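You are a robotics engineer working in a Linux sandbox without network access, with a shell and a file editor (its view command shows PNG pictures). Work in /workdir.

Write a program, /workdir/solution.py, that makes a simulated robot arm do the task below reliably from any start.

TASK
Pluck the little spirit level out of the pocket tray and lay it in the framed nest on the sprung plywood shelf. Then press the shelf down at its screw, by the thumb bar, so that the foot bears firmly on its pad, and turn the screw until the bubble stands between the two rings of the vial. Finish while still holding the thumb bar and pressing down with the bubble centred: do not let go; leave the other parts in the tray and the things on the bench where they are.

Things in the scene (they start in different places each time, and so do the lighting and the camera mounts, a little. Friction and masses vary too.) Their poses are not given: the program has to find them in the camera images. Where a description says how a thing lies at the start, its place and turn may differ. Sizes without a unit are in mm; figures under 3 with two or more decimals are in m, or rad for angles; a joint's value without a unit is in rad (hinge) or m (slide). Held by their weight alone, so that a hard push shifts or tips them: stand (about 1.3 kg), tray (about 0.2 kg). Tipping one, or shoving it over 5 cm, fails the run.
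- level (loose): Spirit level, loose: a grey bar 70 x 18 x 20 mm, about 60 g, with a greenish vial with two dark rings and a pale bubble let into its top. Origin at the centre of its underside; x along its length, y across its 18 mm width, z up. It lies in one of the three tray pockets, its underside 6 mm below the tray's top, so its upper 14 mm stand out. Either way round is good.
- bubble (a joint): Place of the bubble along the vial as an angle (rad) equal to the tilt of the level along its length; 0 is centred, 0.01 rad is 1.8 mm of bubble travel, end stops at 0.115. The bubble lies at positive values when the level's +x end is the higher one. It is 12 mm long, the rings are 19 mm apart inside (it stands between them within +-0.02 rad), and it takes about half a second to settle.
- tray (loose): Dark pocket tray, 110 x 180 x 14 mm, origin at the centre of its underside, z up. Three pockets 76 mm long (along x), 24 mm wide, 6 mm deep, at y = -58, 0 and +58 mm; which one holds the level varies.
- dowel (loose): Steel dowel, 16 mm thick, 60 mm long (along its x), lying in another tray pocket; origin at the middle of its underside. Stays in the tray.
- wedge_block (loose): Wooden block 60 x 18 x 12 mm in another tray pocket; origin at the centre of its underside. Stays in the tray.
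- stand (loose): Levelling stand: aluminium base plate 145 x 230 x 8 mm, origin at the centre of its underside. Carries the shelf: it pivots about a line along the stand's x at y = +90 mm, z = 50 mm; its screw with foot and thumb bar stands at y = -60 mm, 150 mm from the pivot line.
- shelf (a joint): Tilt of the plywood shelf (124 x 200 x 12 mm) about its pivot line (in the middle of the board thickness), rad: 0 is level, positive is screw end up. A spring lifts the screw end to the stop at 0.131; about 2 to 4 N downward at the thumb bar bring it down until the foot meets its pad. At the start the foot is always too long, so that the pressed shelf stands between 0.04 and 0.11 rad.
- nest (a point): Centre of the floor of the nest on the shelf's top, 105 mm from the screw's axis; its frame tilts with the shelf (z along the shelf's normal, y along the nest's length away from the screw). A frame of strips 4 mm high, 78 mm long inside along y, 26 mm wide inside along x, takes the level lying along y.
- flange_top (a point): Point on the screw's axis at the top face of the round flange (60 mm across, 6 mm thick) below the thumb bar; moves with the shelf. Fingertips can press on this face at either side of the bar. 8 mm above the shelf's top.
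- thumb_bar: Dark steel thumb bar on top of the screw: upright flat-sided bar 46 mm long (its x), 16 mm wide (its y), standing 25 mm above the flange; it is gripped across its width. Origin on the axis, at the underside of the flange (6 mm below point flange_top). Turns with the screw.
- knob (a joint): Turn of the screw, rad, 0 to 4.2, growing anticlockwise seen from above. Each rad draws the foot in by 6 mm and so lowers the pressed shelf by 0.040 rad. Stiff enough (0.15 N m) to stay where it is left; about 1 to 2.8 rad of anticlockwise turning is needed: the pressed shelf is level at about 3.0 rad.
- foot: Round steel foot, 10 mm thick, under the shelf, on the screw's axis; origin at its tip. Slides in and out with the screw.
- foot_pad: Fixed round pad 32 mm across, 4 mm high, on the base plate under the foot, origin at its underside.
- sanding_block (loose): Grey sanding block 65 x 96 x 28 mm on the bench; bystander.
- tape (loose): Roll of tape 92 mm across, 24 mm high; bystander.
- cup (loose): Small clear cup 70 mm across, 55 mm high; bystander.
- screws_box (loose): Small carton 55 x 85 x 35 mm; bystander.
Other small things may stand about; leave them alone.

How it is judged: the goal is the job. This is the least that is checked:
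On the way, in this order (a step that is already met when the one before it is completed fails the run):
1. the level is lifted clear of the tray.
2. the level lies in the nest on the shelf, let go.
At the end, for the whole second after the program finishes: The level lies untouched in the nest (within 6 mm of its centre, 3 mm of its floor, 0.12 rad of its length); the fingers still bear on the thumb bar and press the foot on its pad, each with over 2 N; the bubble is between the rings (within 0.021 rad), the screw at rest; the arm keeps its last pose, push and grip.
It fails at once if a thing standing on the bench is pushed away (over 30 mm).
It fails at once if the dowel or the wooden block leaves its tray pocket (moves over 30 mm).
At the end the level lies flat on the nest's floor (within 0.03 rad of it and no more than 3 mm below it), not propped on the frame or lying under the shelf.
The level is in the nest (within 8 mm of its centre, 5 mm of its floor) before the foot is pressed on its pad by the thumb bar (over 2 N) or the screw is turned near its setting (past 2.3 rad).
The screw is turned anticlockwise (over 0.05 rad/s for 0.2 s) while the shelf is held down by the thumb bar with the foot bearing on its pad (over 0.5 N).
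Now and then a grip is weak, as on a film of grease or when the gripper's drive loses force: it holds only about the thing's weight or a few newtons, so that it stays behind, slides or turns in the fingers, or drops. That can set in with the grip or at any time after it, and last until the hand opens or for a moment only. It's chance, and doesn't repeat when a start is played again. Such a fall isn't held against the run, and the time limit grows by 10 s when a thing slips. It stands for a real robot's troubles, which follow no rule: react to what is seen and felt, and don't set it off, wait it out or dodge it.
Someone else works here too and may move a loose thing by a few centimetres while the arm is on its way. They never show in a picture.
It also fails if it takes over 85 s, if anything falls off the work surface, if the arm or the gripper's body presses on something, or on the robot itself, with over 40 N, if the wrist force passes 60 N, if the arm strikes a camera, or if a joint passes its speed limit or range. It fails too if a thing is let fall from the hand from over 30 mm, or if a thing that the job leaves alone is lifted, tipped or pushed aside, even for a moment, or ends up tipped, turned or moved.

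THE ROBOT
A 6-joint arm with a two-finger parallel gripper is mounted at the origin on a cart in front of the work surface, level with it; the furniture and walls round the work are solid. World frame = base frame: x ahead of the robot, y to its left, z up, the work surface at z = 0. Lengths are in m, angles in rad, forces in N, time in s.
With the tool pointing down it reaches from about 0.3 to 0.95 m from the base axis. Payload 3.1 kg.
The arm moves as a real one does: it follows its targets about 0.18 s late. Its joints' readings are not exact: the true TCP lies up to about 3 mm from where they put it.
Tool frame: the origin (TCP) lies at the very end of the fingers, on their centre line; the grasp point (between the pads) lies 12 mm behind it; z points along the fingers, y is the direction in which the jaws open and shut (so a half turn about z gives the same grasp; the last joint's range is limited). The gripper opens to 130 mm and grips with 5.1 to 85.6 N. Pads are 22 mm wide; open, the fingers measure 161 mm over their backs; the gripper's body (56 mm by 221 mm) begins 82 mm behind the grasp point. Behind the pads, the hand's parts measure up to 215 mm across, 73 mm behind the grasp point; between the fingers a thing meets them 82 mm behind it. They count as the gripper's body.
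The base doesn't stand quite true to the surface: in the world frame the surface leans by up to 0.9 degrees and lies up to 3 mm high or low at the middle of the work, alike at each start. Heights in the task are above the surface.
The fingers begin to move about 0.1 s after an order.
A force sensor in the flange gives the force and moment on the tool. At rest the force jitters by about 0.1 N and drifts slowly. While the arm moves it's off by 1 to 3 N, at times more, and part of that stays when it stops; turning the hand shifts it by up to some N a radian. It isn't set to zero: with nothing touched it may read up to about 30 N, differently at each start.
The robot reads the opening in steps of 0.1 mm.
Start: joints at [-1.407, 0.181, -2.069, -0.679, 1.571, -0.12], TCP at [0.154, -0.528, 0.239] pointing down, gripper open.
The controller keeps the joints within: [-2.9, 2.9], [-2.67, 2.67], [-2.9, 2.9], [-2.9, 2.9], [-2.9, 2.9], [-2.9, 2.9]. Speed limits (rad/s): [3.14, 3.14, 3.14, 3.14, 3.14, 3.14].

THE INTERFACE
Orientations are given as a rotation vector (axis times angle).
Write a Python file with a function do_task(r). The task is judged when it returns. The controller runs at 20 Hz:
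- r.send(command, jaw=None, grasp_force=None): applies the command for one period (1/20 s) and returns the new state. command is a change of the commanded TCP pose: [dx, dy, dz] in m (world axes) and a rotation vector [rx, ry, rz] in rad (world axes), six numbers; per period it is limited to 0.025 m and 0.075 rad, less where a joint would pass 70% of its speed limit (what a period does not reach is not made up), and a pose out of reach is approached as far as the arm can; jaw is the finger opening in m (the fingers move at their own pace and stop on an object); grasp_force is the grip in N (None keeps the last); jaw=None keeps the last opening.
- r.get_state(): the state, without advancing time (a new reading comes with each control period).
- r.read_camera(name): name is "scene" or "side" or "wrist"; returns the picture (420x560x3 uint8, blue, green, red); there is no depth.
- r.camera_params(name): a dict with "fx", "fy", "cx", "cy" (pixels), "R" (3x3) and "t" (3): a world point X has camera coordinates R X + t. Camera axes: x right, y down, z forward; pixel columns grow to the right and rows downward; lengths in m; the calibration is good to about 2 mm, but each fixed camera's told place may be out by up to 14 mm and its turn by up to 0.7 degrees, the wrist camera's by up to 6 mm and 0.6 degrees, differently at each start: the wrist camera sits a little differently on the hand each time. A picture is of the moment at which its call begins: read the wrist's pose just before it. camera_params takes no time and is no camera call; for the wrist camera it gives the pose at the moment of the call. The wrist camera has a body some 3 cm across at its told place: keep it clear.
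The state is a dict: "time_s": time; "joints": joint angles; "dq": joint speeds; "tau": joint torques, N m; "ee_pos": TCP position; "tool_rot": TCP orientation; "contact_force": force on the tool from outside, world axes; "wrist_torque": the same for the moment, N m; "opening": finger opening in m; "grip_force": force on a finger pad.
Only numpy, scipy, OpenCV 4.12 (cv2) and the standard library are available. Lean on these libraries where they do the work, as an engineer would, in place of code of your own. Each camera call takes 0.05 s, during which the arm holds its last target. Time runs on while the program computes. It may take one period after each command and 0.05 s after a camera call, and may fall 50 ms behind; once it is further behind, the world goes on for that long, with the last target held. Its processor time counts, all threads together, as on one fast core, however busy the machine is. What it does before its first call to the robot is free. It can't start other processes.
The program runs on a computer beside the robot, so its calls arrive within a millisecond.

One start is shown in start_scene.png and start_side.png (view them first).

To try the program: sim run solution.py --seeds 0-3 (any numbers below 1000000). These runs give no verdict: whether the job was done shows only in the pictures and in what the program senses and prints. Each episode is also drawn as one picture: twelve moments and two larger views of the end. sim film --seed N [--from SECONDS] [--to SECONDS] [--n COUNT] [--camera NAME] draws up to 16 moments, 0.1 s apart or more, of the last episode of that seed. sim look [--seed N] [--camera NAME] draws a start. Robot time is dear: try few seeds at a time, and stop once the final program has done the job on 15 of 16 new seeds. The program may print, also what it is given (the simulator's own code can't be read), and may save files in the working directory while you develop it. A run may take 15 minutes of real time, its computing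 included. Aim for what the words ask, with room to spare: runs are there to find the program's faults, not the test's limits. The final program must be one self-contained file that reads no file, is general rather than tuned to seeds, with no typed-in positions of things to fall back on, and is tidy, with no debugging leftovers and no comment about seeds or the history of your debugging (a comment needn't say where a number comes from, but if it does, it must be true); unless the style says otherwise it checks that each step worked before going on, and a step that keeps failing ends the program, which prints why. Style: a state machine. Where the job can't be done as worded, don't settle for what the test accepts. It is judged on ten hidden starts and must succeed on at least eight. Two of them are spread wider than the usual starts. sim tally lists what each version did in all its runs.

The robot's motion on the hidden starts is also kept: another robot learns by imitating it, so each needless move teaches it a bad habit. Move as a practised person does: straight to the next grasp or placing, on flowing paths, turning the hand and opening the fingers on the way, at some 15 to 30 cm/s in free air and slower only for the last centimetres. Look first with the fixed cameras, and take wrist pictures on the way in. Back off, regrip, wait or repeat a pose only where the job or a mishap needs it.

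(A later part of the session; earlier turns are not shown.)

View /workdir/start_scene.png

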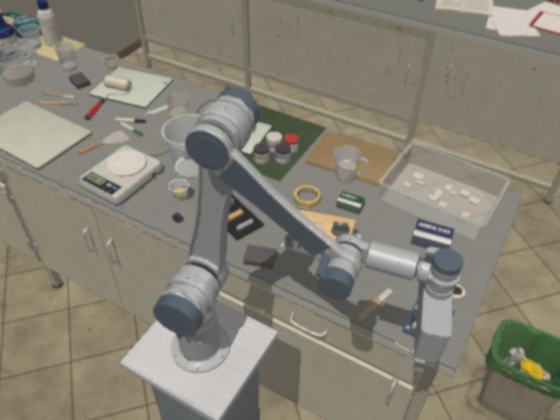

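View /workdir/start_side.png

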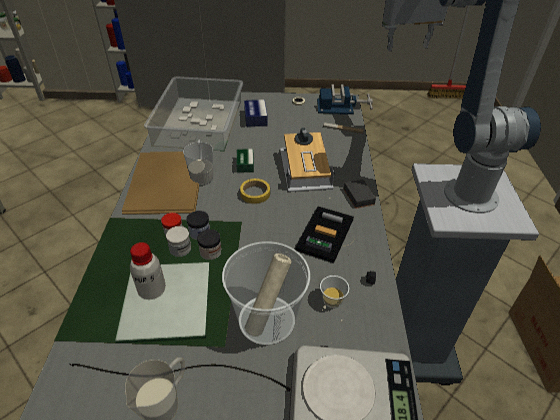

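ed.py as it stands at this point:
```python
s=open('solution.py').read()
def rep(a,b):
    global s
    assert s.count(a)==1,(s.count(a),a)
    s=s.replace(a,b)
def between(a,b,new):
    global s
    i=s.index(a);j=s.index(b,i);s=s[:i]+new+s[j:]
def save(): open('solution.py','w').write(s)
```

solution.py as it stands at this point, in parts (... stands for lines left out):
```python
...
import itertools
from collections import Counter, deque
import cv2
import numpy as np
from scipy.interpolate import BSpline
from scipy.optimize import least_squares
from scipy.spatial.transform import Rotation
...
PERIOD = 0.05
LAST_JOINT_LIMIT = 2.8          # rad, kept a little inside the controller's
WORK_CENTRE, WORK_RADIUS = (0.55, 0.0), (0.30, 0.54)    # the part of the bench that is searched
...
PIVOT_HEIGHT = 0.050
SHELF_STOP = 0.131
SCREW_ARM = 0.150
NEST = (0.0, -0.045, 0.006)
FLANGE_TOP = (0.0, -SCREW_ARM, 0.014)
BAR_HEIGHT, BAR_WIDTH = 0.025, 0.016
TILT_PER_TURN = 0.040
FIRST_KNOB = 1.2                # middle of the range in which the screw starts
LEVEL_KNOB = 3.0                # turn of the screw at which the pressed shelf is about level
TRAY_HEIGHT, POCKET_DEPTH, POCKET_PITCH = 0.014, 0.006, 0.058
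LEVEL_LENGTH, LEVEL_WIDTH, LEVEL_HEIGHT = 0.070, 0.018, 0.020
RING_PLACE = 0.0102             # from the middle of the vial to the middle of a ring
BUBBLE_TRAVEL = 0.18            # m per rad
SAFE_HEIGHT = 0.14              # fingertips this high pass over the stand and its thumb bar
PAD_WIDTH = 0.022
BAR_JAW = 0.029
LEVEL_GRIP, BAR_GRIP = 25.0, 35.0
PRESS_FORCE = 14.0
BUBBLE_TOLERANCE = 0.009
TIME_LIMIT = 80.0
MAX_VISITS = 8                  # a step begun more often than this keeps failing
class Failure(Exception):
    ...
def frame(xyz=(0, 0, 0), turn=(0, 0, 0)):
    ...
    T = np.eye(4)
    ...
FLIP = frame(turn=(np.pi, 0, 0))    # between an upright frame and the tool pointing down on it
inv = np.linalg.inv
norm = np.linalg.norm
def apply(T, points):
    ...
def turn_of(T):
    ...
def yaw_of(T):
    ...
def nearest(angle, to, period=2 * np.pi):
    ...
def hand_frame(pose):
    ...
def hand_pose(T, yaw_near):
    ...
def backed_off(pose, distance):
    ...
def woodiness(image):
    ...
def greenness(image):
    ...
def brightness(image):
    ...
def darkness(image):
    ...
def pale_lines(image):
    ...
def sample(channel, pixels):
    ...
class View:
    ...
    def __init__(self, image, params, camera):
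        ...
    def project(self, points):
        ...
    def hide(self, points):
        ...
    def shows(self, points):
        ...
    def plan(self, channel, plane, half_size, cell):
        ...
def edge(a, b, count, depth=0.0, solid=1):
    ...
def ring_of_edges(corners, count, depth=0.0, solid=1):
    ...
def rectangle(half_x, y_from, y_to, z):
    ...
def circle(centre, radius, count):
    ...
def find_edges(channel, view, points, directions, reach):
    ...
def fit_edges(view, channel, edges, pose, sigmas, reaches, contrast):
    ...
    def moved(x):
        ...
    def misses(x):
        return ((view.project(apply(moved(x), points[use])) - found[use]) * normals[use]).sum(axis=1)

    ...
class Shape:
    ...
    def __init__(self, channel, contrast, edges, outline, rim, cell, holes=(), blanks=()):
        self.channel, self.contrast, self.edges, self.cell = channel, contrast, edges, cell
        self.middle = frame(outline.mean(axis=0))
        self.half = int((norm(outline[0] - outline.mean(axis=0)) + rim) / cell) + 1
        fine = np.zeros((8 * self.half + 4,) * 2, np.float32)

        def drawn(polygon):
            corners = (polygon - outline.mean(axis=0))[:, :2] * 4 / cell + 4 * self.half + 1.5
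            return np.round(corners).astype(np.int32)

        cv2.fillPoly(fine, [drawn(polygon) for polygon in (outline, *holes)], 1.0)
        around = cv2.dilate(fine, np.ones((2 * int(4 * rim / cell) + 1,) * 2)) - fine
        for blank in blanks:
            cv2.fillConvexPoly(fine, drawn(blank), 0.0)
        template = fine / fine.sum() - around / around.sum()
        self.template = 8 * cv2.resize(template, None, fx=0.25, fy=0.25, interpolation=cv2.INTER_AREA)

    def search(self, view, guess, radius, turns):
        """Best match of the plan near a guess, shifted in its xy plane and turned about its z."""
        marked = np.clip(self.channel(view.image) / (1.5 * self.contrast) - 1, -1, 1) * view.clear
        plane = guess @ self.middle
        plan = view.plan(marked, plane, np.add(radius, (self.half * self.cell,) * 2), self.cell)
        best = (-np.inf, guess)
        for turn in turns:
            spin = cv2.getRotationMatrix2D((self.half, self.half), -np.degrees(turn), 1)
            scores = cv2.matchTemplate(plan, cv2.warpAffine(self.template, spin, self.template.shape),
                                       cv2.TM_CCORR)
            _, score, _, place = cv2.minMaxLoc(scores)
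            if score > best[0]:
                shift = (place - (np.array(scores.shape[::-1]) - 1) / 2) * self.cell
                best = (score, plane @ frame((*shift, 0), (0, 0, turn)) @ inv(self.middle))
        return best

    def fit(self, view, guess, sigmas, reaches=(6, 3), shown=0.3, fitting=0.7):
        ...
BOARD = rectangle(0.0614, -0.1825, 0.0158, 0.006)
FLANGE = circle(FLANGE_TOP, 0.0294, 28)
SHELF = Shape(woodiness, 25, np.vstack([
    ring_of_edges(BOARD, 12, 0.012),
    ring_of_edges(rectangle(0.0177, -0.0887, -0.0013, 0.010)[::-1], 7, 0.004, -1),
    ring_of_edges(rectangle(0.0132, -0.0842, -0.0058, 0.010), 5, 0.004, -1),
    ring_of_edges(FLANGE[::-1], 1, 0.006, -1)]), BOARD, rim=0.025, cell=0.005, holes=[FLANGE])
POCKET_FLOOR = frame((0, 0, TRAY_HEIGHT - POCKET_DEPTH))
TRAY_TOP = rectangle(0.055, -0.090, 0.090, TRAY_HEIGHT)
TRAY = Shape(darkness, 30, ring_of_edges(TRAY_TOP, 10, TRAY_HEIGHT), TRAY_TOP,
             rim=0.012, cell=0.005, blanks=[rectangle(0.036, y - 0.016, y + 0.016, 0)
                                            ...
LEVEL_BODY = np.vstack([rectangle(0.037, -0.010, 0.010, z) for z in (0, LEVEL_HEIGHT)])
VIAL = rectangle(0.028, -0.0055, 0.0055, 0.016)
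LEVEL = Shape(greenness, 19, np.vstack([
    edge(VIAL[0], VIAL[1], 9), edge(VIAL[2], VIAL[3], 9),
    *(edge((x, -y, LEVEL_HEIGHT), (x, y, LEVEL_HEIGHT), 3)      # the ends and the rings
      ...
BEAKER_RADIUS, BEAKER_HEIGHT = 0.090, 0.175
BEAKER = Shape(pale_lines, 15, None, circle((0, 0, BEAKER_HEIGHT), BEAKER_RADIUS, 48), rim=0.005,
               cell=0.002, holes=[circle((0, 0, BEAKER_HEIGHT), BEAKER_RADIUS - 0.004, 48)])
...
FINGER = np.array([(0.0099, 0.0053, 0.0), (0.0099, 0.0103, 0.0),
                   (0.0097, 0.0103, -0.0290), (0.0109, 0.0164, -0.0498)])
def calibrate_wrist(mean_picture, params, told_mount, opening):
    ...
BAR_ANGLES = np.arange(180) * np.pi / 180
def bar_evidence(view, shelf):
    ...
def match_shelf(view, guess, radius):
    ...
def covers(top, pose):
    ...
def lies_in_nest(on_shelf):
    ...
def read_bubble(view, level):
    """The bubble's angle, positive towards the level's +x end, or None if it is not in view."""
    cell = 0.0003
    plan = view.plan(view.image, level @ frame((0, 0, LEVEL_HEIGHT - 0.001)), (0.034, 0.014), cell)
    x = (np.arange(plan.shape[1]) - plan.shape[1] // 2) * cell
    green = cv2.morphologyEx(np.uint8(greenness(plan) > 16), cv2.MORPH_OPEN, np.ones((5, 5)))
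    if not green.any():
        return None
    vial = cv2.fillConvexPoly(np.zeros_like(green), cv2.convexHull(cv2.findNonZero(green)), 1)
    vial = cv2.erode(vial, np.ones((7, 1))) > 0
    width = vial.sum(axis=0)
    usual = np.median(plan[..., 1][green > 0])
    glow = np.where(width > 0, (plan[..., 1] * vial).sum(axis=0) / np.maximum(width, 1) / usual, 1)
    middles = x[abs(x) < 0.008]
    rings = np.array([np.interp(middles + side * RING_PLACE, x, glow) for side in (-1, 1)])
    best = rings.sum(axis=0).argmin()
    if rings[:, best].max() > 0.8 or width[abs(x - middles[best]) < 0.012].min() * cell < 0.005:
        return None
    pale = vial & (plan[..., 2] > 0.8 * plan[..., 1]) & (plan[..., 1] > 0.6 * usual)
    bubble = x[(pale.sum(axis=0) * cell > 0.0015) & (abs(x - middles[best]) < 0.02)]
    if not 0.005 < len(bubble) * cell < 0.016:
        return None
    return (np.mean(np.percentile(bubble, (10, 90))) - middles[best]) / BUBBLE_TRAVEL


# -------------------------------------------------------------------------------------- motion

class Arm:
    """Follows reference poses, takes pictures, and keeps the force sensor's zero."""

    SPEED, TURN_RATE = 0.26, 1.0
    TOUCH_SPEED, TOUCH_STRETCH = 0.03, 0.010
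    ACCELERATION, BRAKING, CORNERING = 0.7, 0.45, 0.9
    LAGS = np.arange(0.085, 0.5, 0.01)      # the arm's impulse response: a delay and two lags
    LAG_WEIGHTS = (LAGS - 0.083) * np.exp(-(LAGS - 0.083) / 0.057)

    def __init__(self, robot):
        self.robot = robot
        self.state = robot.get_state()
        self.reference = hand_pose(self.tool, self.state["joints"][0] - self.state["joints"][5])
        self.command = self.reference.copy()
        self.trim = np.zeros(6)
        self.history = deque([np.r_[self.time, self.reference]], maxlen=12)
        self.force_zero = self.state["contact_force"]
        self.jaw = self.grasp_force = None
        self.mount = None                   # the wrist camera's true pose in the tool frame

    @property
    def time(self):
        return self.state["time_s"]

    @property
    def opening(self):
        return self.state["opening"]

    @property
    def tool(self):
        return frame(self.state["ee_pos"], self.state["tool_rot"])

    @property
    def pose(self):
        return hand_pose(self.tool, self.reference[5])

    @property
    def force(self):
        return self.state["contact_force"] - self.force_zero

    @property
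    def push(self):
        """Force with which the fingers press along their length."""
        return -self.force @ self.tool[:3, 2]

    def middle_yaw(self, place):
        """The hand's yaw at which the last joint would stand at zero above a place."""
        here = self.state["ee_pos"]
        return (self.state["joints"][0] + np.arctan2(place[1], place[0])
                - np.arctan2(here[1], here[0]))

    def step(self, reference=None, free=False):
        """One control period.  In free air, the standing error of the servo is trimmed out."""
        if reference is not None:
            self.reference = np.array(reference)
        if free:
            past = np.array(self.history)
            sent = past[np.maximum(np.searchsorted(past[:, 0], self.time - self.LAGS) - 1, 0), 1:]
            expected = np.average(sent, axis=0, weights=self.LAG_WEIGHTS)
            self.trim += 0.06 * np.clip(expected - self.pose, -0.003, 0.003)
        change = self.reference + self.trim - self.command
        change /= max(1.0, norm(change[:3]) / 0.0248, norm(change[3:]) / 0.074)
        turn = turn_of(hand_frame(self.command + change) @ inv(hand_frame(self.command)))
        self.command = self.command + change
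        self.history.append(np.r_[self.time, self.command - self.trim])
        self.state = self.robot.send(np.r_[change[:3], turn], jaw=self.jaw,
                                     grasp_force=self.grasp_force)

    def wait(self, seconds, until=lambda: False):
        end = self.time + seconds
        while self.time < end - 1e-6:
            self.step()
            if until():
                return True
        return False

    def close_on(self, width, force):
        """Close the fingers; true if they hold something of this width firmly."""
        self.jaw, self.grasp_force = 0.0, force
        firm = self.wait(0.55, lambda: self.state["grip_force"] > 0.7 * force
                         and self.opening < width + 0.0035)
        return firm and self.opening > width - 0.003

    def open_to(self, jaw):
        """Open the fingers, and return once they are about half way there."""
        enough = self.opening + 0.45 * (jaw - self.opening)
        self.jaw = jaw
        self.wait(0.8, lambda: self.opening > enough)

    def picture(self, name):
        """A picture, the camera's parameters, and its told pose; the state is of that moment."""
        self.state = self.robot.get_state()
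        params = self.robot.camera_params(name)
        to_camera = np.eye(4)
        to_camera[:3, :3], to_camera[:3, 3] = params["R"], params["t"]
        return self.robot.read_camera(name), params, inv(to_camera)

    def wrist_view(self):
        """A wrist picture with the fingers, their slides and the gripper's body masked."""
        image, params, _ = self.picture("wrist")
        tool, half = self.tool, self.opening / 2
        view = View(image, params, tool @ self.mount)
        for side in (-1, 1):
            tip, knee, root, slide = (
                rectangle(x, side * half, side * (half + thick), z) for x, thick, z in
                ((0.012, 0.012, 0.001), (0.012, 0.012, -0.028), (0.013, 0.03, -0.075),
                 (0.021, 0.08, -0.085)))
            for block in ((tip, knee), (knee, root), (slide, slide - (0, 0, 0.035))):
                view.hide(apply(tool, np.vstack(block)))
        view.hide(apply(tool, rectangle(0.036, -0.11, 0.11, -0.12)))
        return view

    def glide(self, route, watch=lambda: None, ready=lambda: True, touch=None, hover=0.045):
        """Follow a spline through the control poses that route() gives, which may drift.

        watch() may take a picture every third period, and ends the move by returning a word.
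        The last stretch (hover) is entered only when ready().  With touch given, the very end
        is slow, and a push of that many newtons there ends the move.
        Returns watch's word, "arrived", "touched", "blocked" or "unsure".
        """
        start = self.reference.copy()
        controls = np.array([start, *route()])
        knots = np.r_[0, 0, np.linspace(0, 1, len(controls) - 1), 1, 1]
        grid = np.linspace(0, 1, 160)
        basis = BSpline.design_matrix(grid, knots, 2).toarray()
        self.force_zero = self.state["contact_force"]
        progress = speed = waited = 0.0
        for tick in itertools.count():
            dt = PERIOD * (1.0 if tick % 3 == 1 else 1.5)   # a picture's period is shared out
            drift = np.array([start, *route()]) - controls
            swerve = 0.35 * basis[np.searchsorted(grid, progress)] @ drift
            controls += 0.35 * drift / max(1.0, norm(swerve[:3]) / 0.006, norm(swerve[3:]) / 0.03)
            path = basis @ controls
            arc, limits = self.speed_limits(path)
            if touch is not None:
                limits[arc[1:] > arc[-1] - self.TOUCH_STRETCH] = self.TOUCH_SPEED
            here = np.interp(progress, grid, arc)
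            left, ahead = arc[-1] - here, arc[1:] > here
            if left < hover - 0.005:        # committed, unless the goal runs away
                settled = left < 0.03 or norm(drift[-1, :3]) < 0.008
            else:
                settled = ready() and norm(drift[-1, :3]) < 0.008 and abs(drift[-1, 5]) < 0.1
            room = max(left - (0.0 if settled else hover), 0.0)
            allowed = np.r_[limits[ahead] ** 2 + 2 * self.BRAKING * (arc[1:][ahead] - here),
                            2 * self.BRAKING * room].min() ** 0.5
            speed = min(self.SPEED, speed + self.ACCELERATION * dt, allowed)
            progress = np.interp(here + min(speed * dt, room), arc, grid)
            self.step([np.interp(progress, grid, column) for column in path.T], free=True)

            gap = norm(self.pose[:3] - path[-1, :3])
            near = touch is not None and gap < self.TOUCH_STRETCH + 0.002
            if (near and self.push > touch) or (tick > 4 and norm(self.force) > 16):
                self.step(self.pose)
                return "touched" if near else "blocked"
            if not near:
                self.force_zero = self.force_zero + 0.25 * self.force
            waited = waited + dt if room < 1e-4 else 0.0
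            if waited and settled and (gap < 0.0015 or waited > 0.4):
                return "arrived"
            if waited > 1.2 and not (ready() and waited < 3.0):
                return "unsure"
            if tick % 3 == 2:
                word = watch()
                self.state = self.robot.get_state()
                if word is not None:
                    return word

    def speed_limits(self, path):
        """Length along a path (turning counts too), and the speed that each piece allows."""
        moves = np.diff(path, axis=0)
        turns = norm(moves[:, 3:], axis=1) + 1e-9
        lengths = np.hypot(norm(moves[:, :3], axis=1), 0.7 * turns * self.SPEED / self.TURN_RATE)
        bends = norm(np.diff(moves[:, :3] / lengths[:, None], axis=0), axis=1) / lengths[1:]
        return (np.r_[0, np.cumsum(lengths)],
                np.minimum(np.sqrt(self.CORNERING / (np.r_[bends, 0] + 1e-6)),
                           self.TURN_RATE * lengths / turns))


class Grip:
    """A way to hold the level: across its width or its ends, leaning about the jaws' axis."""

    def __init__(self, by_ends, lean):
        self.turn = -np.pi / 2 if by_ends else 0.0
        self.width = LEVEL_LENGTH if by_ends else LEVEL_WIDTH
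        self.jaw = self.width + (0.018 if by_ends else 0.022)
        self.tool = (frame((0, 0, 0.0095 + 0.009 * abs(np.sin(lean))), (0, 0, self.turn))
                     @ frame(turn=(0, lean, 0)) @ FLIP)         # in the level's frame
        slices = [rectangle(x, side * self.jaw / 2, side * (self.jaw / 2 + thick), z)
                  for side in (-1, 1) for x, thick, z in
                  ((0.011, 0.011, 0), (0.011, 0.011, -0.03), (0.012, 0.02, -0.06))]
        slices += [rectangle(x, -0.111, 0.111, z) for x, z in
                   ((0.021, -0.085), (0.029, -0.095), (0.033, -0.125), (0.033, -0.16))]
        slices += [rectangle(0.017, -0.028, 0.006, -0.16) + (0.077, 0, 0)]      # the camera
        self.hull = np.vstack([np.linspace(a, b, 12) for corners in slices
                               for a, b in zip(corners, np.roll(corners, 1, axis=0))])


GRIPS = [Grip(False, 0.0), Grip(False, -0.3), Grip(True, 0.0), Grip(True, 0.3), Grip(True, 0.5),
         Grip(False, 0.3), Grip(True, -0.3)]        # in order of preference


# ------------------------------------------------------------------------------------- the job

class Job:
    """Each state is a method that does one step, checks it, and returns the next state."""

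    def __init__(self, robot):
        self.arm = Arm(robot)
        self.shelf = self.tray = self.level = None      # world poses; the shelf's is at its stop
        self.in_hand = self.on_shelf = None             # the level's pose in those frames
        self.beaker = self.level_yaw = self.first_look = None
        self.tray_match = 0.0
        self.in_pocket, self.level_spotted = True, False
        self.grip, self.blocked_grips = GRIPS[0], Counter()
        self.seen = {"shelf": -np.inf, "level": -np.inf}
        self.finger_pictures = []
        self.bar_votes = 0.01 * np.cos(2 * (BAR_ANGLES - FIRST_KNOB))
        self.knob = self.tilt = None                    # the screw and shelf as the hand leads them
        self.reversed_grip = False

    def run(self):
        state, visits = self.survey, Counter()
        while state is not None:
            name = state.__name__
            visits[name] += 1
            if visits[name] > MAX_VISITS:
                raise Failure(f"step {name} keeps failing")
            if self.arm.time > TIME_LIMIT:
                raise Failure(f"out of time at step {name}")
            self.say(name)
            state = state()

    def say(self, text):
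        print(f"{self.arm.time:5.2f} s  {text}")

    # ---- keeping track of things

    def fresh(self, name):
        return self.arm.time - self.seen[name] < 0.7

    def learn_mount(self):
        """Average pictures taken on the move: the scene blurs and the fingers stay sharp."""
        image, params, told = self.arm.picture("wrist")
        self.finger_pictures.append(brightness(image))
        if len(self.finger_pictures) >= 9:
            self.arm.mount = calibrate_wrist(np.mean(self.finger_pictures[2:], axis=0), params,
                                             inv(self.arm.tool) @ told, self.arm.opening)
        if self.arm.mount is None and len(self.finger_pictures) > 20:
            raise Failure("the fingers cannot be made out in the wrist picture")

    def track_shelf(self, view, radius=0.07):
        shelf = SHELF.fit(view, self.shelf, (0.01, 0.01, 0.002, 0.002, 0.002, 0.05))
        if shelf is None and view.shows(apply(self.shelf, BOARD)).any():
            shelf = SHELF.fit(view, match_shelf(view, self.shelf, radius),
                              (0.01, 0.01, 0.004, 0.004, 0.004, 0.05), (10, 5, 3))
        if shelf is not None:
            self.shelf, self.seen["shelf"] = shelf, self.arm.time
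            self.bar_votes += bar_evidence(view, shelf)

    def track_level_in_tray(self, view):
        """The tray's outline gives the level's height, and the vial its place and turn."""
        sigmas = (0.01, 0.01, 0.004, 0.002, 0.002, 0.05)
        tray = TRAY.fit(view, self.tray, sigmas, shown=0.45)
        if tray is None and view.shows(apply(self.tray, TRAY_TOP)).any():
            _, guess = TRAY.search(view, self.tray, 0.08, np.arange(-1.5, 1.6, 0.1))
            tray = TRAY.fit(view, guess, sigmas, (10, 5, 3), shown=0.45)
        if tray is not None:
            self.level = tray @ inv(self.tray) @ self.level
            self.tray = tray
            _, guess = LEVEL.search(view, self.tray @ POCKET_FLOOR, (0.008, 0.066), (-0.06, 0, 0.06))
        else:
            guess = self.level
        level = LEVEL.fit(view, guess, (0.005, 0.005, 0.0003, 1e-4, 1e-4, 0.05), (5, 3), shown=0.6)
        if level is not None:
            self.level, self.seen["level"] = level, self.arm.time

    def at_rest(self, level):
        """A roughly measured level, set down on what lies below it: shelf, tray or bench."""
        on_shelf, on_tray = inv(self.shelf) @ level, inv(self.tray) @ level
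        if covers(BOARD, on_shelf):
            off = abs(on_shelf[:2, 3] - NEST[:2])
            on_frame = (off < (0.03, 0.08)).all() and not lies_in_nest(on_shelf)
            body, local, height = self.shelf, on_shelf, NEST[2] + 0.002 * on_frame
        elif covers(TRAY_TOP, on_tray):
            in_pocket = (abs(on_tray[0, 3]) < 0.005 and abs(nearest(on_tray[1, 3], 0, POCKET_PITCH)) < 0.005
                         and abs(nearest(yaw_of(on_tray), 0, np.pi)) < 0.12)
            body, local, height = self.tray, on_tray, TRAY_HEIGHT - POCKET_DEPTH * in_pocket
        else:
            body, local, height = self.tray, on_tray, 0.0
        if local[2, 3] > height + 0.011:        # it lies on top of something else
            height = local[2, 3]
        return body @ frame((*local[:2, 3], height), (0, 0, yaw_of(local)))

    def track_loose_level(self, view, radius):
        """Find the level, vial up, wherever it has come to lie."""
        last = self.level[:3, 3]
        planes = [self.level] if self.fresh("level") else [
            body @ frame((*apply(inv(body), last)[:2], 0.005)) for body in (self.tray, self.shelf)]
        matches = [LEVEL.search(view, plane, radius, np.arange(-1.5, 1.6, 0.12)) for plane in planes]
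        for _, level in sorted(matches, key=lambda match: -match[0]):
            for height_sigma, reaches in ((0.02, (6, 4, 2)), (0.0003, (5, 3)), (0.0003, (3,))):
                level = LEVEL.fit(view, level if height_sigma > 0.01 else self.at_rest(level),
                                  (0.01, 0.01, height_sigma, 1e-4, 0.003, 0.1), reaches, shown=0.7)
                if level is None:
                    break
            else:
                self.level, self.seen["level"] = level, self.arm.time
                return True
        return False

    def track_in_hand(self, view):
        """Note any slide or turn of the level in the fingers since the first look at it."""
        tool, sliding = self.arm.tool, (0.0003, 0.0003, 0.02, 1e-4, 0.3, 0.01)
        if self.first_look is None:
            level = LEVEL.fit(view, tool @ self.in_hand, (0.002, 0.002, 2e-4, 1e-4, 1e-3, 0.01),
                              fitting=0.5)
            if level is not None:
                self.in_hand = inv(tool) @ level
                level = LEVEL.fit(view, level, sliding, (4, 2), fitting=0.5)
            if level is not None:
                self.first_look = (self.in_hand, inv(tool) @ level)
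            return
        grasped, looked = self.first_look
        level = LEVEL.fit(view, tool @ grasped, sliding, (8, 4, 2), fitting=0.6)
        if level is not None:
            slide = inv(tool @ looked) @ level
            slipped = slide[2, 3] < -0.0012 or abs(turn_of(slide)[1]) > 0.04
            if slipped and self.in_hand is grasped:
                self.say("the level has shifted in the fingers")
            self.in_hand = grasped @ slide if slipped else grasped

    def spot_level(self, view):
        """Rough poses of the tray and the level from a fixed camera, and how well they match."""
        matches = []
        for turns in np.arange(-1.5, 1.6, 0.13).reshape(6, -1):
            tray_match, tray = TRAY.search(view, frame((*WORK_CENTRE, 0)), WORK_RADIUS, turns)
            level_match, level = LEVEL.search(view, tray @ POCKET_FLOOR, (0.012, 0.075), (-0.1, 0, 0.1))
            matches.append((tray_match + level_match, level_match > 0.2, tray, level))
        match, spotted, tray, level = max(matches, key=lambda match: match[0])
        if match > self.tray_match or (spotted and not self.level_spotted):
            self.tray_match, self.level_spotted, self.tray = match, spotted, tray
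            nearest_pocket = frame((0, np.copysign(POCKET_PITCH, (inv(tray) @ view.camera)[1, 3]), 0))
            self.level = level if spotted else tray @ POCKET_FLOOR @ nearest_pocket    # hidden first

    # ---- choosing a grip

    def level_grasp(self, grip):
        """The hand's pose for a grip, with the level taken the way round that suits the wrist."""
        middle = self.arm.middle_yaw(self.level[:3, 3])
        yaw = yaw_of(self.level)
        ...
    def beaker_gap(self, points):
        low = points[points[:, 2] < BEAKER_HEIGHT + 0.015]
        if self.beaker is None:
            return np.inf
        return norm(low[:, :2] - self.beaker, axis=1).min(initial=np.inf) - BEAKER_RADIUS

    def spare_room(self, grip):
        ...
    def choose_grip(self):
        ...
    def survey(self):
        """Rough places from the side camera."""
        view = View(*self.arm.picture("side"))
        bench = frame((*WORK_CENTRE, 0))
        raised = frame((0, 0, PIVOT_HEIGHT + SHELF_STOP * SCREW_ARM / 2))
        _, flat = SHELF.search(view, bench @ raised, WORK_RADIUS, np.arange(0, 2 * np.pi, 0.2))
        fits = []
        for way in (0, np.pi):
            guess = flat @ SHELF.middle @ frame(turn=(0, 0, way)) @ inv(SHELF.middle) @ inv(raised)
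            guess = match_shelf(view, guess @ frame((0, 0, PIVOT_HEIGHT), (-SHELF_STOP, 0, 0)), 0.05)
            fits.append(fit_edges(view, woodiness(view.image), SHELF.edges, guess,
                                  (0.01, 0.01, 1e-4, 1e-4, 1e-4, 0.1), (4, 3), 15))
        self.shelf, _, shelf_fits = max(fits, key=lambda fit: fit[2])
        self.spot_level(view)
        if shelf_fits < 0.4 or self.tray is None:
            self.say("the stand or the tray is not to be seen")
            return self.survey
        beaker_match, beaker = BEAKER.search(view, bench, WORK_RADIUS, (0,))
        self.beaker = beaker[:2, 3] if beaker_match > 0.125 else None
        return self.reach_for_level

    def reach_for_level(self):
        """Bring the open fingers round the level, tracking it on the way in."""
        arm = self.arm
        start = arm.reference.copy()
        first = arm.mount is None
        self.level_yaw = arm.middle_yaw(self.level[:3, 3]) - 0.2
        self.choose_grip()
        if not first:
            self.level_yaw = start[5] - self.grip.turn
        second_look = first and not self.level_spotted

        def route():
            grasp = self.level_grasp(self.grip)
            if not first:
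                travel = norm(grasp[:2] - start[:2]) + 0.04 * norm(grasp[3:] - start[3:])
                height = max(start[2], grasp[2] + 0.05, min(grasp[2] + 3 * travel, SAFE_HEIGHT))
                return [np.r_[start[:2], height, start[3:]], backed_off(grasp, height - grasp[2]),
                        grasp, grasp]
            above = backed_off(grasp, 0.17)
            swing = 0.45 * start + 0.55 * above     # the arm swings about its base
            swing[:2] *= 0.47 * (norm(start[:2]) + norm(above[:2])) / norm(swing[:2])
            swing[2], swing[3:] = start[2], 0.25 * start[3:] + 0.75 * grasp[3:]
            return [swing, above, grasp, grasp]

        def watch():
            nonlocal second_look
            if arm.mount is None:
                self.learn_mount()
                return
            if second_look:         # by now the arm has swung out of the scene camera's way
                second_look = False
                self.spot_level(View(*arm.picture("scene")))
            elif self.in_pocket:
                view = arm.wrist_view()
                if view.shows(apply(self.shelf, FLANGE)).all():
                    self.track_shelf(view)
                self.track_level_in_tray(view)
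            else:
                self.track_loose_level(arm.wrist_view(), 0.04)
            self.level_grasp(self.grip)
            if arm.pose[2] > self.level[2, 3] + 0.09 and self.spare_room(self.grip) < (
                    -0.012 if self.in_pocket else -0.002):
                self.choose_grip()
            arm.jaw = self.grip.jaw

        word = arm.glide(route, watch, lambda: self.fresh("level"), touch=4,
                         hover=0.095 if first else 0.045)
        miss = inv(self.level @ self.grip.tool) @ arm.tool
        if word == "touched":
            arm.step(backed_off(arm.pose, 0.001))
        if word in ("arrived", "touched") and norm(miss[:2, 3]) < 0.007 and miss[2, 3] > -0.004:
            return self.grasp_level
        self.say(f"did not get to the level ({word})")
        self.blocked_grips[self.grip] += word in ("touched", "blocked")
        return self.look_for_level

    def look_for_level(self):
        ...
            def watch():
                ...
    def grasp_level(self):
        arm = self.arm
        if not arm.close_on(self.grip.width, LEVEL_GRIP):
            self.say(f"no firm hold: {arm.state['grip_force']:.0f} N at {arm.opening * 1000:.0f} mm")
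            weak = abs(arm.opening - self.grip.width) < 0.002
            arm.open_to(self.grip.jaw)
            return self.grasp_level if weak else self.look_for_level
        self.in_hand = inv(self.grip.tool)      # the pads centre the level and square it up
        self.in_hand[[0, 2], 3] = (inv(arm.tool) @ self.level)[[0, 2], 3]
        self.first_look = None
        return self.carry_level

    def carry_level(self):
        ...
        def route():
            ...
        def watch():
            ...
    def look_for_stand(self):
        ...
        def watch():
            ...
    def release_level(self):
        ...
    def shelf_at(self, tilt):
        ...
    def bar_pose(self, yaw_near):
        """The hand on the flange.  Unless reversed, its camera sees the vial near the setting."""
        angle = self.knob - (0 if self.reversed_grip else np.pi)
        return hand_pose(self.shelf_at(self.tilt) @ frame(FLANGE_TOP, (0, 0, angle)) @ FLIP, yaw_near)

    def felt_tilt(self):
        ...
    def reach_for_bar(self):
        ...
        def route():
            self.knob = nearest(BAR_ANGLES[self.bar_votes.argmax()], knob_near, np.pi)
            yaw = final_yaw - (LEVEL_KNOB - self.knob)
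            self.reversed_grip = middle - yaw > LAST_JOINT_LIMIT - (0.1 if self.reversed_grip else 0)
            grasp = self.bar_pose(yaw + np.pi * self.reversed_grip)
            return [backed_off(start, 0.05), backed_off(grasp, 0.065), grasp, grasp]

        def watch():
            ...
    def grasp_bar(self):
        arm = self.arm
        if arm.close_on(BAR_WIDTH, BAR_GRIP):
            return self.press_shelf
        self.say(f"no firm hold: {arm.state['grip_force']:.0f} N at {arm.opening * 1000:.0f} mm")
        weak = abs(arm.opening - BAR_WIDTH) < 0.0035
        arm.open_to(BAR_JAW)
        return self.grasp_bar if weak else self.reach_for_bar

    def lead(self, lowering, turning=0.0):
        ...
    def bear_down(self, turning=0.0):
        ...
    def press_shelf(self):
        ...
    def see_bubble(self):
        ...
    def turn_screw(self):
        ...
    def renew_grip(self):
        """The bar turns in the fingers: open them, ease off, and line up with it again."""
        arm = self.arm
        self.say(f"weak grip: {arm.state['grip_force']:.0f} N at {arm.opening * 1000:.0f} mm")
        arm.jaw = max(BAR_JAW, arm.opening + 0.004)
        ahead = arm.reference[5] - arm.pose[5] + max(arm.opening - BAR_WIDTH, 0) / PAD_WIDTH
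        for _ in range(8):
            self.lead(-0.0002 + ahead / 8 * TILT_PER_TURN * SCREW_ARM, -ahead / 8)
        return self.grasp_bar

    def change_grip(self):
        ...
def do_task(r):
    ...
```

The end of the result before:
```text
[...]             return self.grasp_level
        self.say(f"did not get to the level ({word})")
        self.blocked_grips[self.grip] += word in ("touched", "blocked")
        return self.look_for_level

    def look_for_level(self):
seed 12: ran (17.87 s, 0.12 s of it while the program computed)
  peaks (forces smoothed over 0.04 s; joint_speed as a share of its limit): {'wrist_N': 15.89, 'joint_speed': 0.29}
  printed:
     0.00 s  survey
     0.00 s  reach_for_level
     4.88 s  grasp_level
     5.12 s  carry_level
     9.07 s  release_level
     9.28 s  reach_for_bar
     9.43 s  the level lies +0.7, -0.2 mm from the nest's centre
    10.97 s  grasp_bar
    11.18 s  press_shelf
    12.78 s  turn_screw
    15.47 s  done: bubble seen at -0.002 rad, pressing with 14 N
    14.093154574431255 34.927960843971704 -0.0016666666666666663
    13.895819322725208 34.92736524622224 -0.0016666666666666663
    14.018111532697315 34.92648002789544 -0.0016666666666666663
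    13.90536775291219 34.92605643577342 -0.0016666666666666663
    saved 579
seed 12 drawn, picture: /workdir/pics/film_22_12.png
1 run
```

```bash
cd /workdir; python3 - <<'E'
from ed import *
rep('''        self.level_yaw = arm.middle_yaw(self.level[:3, 3]) - 0.2
        self.choose_grip()
        if not first:
            self.level_yaw = start[5] - self.grip.turn
''','''        self.level_yaw = (arm.middle_yaw(self.level[:3, 3]) - 0.2 if first
                          else start[5] - self.grip.turn)
        self.choose_grip()
''')
rep('''        return ((view.project(apply(moved(x), points[use])) - found[use]) * normals[use]).sum(axis=1)''','''        pixels = view.project(apply(moved(x), points[use]))
        return ((pixels - found[use]) * normals[use]).sum(axis=1)''')
rep('''8 * cv2.resize(template, None, fx=0.25, fy=0.25, interpolation=cv2.INTER_AREA)''','''8 * cv2.resize(template, None, fx=0.25, fy=0.25,
                                       interpolation=cv2.INTER_AREA)''')
rep('''            scores = cv2.matchTemplate(plan, cv2.warpAffine(self.template, spin, self.template.shape),
                                       cv2.TM_CCORR)''','''            template = cv2.warpAffine(self.template, spin, self.template.shape)
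            scores = cv2.matchTemplate(plan, template, cv2.TM_CCORR)''')
rep("LEVEL.search(view, self.tray @ POCKET_FLOOR, (0.008","LEVEL.search(view, tray @ POCKET_FLOOR, (0.008")
rep('''            in_pocket = (abs(on_tray[0, 3]) < 0.005 and abs(nearest(on_tray[1, 3], 0, POCKET_PITCH)) < 0.005
                         and abs(nearest(yaw_of(on_tray), 0, np.pi)) < 0.12)''','''            off = abs(np.array([on_tray[0, 3], nearest(on_tray[1, 3], 0, POCKET_PITCH)]))
            in_pocket = off.max() < 0.005 and abs(nearest(yaw_of(on_tray), 0, np.pi)) < 0.12''')
rep('''        matches = [LEVEL.search(view, plane, radius, np.arange(-1.5, 1.6, 0.12)) for plane in planes]''','''        matches = [LEVEL.search(view, plane, radius, np.arange(-1.5, 1.6, 0.12))
                   for plane in planes]''')
rep('''LEVEL.search(view, tray @ POCKET_FLOOR, (0.012, 0.075), (-0.1, 0, 0.1))''','''LEVEL.search(view, tray @ POCKET_FLOOR, (0.012, 0.075),
                                              (-0.1, 0, 0.1))''')
between("            nearest_pocket = frame","    # ---- choosing",'''            # A level that does not show is taken to lie in the pocket nearest to the camera.
            pocket = frame((0, np.copysign(POCKET_PITCH, (inv(tray) @ view.camera)[1, 3]), 0))
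            self.level = level if spotted else tray @ POCKET_FLOOR @ pocket

''')
rep('''            guess = match_shelf(view, guess @ frame((0, 0, PIVOT_HEIGHT), (-SHELF_STOP, 0, 0)), 0.05)
''','''            guess = guess @ frame((0, 0, PIVOT_HEIGHT), (-SHELF_STOP, 0, 0))
            guess = match_shelf(view, guess, 0.05)
''')
import ed
ed.s=ed.s.replace('''self.say(f"no firm hold: {arm.state['grip_force']:.0f} N at {arm.opening * 1000:.0f} mm")''','''self.report_grip("no firm hold")''').replace('''self.say(f"weak grip: {arm.state['grip_force']:.0f} N at {arm.opening * 1000:.0f} mm")''','''self.report_grip("weak grip")''')
rep("    # ---- keeping track",'''    def report_grip(self, text):
        self.say(f"{text}: {self.arm.state['grip_force']:.0f} N at {self.arm.opening:.3f} m")

    # ---- keeping track''')
rep('''        return hand_pose(self.shelf_at(self.tilt) @ frame(FLANGE_TOP, (0, 0, angle)) @ FLIP, yaw_near)''','''        flange = self.shelf_at(self.tilt) @ frame(FLANGE_TOP, (0, 0, angle))
        return hand_pose(flange @ FLIP, yaw_near)''')
rep("middle - yaw > LAST_JOINT_LIMIT - (0.1 if self.reversed_grip else 0)","middle - yaw > LAST_JOINT_LIMIT - 0.1 * self.reversed_grip")
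rep('''        low = points[points[:, 2] < BEAKER_HEIGHT + 0.015]
        if self.beaker is None:
            return np.inf
''','''        if self.beaker is None:
            return np.inf
        low = points[points[:, 2] < BEAKER_HEIGHT + 0.015]
''')
save()
E
awk 'length>100{print FILENAME": "FNR": "length}' solution.py; sim run solution.py --seeds 1000-1005 | grep -v "survey\|grasp_\|press_shelf\|release_level\|printed"
```

```text
seed 1000: ran (16.62 s, 0.07 s of it while the program computed)
  peaks (forces smoothed over 0.04 s; joint_speed as a share of its limit): {'wrist_N': 15.97, 'joint_speed': 0.33}; upsets: ['stand was moved 30 mm at 2.5 s']
     0.00 s  reach_for_level
     4.67 s  carry_level
     7.92 s  reach_for_bar
     8.07 s  the level lies +1.2, +0.3 mm from the nest's centre
    11.38 s  turn_screw
    15.28 s  done: bubble seen at -0.002 rad, pressing with 14 N
seed 1001: ran (16.07 s, 0.07 s of it while the program computed)
  peaks (forces smoothed over 0.04 s; joint_speed as a share of its limit): {'wrist_N': 13.94, 'joint_speed': 0.3}; upsets: ['stand was moved 31 mm at 6.8 s']
     0.00 s  reach_for_level
     4.92 s  carry_level
     8.47 s  reach_for_bar
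     8.62 s  the level lies +0.4, -1.5 mm from the nest's centre
    12.02 s  turn_screw
    14.72 s  done: bubble seen at -0.004 rad, pressing with 14 N
seed 1002: ran (18.42 s, 0.07 s of it while the program computed)
  peaks (forces smoothed over 0.04 s; joint_speed as a share of its limit): {'wrist_N': 16.79, 'joint_speed': 0.45}
     0.00 s  reach_for_level
     5.12 s  carry_level
     8.62 s  reach_for_bar
     8.78 s  the level lies +2.1, +0.5 mm from the nest's centre
    13.07 s  turn_screw
    17.07 s  done: bubble seen at -0.008 rad, pressing with 14 N
seed 1003: ran (15.76 s, 0.06 s of it while the program computed)
  peaks (forces smoothed over 0.04 s; joint_speed as a share of its limit): {'wrist_N': 16.53, 'joint_speed': 0.29}; upsets: ['stand was moved 34 mm at 1.8 s']
     0.00 s  reach_for_level
     4.91 s  carry_level
     7.86 s  reach_for_bar
     8.01 s  the level lies -0.5, -0.7 mm from the nest's centre
    11.41 s  turn_screw
    14.41 s  done: bubble seen at -0.003 rad, pressing with 14 N
seed 1004: ran (24.86 s, 0.06 s of it while the program computed)
  peaks (forces smoothed over 0.04 s; joint_speed as a share of its limit): {'wrist_N': 8.53, 'joint_speed': 0.34}; upsets: ['stand was moved 32 mm at 2.4 s']
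     0.00 s  reach_for_level
     5.41 s  no firm hold: 4 N at 0.001 m
     5.71 s  look_for_level
     6.51 s  reach_for_level
     9.96 s  no firm hold: 0 N at 0.000 m
    10.16 s  look_for_level
    10.36 s  reach_for_level
    12.16 s  no firm hold: 0 N at 0.000 m
    12.36 s  look_for_level
    12.56 s  reach_for_level
    14.36 s  no firm hold: 0 N at 0.000 m
    14.56 s  look_for_level
    14.76 s  reach_for_level
    16.56 s  no firm hold: 0 N at 0.000 m
    16.76 s  look_for_level
    16.96 s  reach_for_level
    18.76 s  no firm hold: 0 N at 0.000 m
    18.96 s  look_for_level
    19.16 s  reach_for_level
    20.96 s  no firm hold: 0 N at 0.000 m
    21.16 s  look_for_level
    21.36 s  reach_for_level
    23.16 s  no firm hold: 0 N at 0.000 m
    23.36 s  look_for_level
    Stopped: step reach_for_level keeps failing
seed 1005: ran (15.17 s, 0.07 s of it while the program computed)
  peaks (forces smoothed over 0.04 s; joint_speed as a share of its limit): {'wrist_N': 14.64, 'joint_speed': 0.29}
     0.00 s  reach_for_level
     4.87 s  carry_level
     7.77 s  reach_for_bar
     7.92 s  the level lies +0.2, -0.2 mm from the nest's centre
    11.27 s  turn_screw
    13.82 s  done: bubble seen at -0.003 rad, pressing with 14 N
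seed 1000 drawn, picture: /workdir/pics/film_28_1000.png
seed 1001 drawn, picture: /workdir/pics/film_28_1001.png
seed 1002 drawn, picture: /workdir/pics/film_28_1002.png
seed 1003 drawn, picture: /workdir/pics/film_28_1003.png
seed 1004 drawn, picture: /workdir/pics/film_28_1004.png
seed 1005 drawn, picture: /workdir/pics/film_28_1005.png
6 run
```

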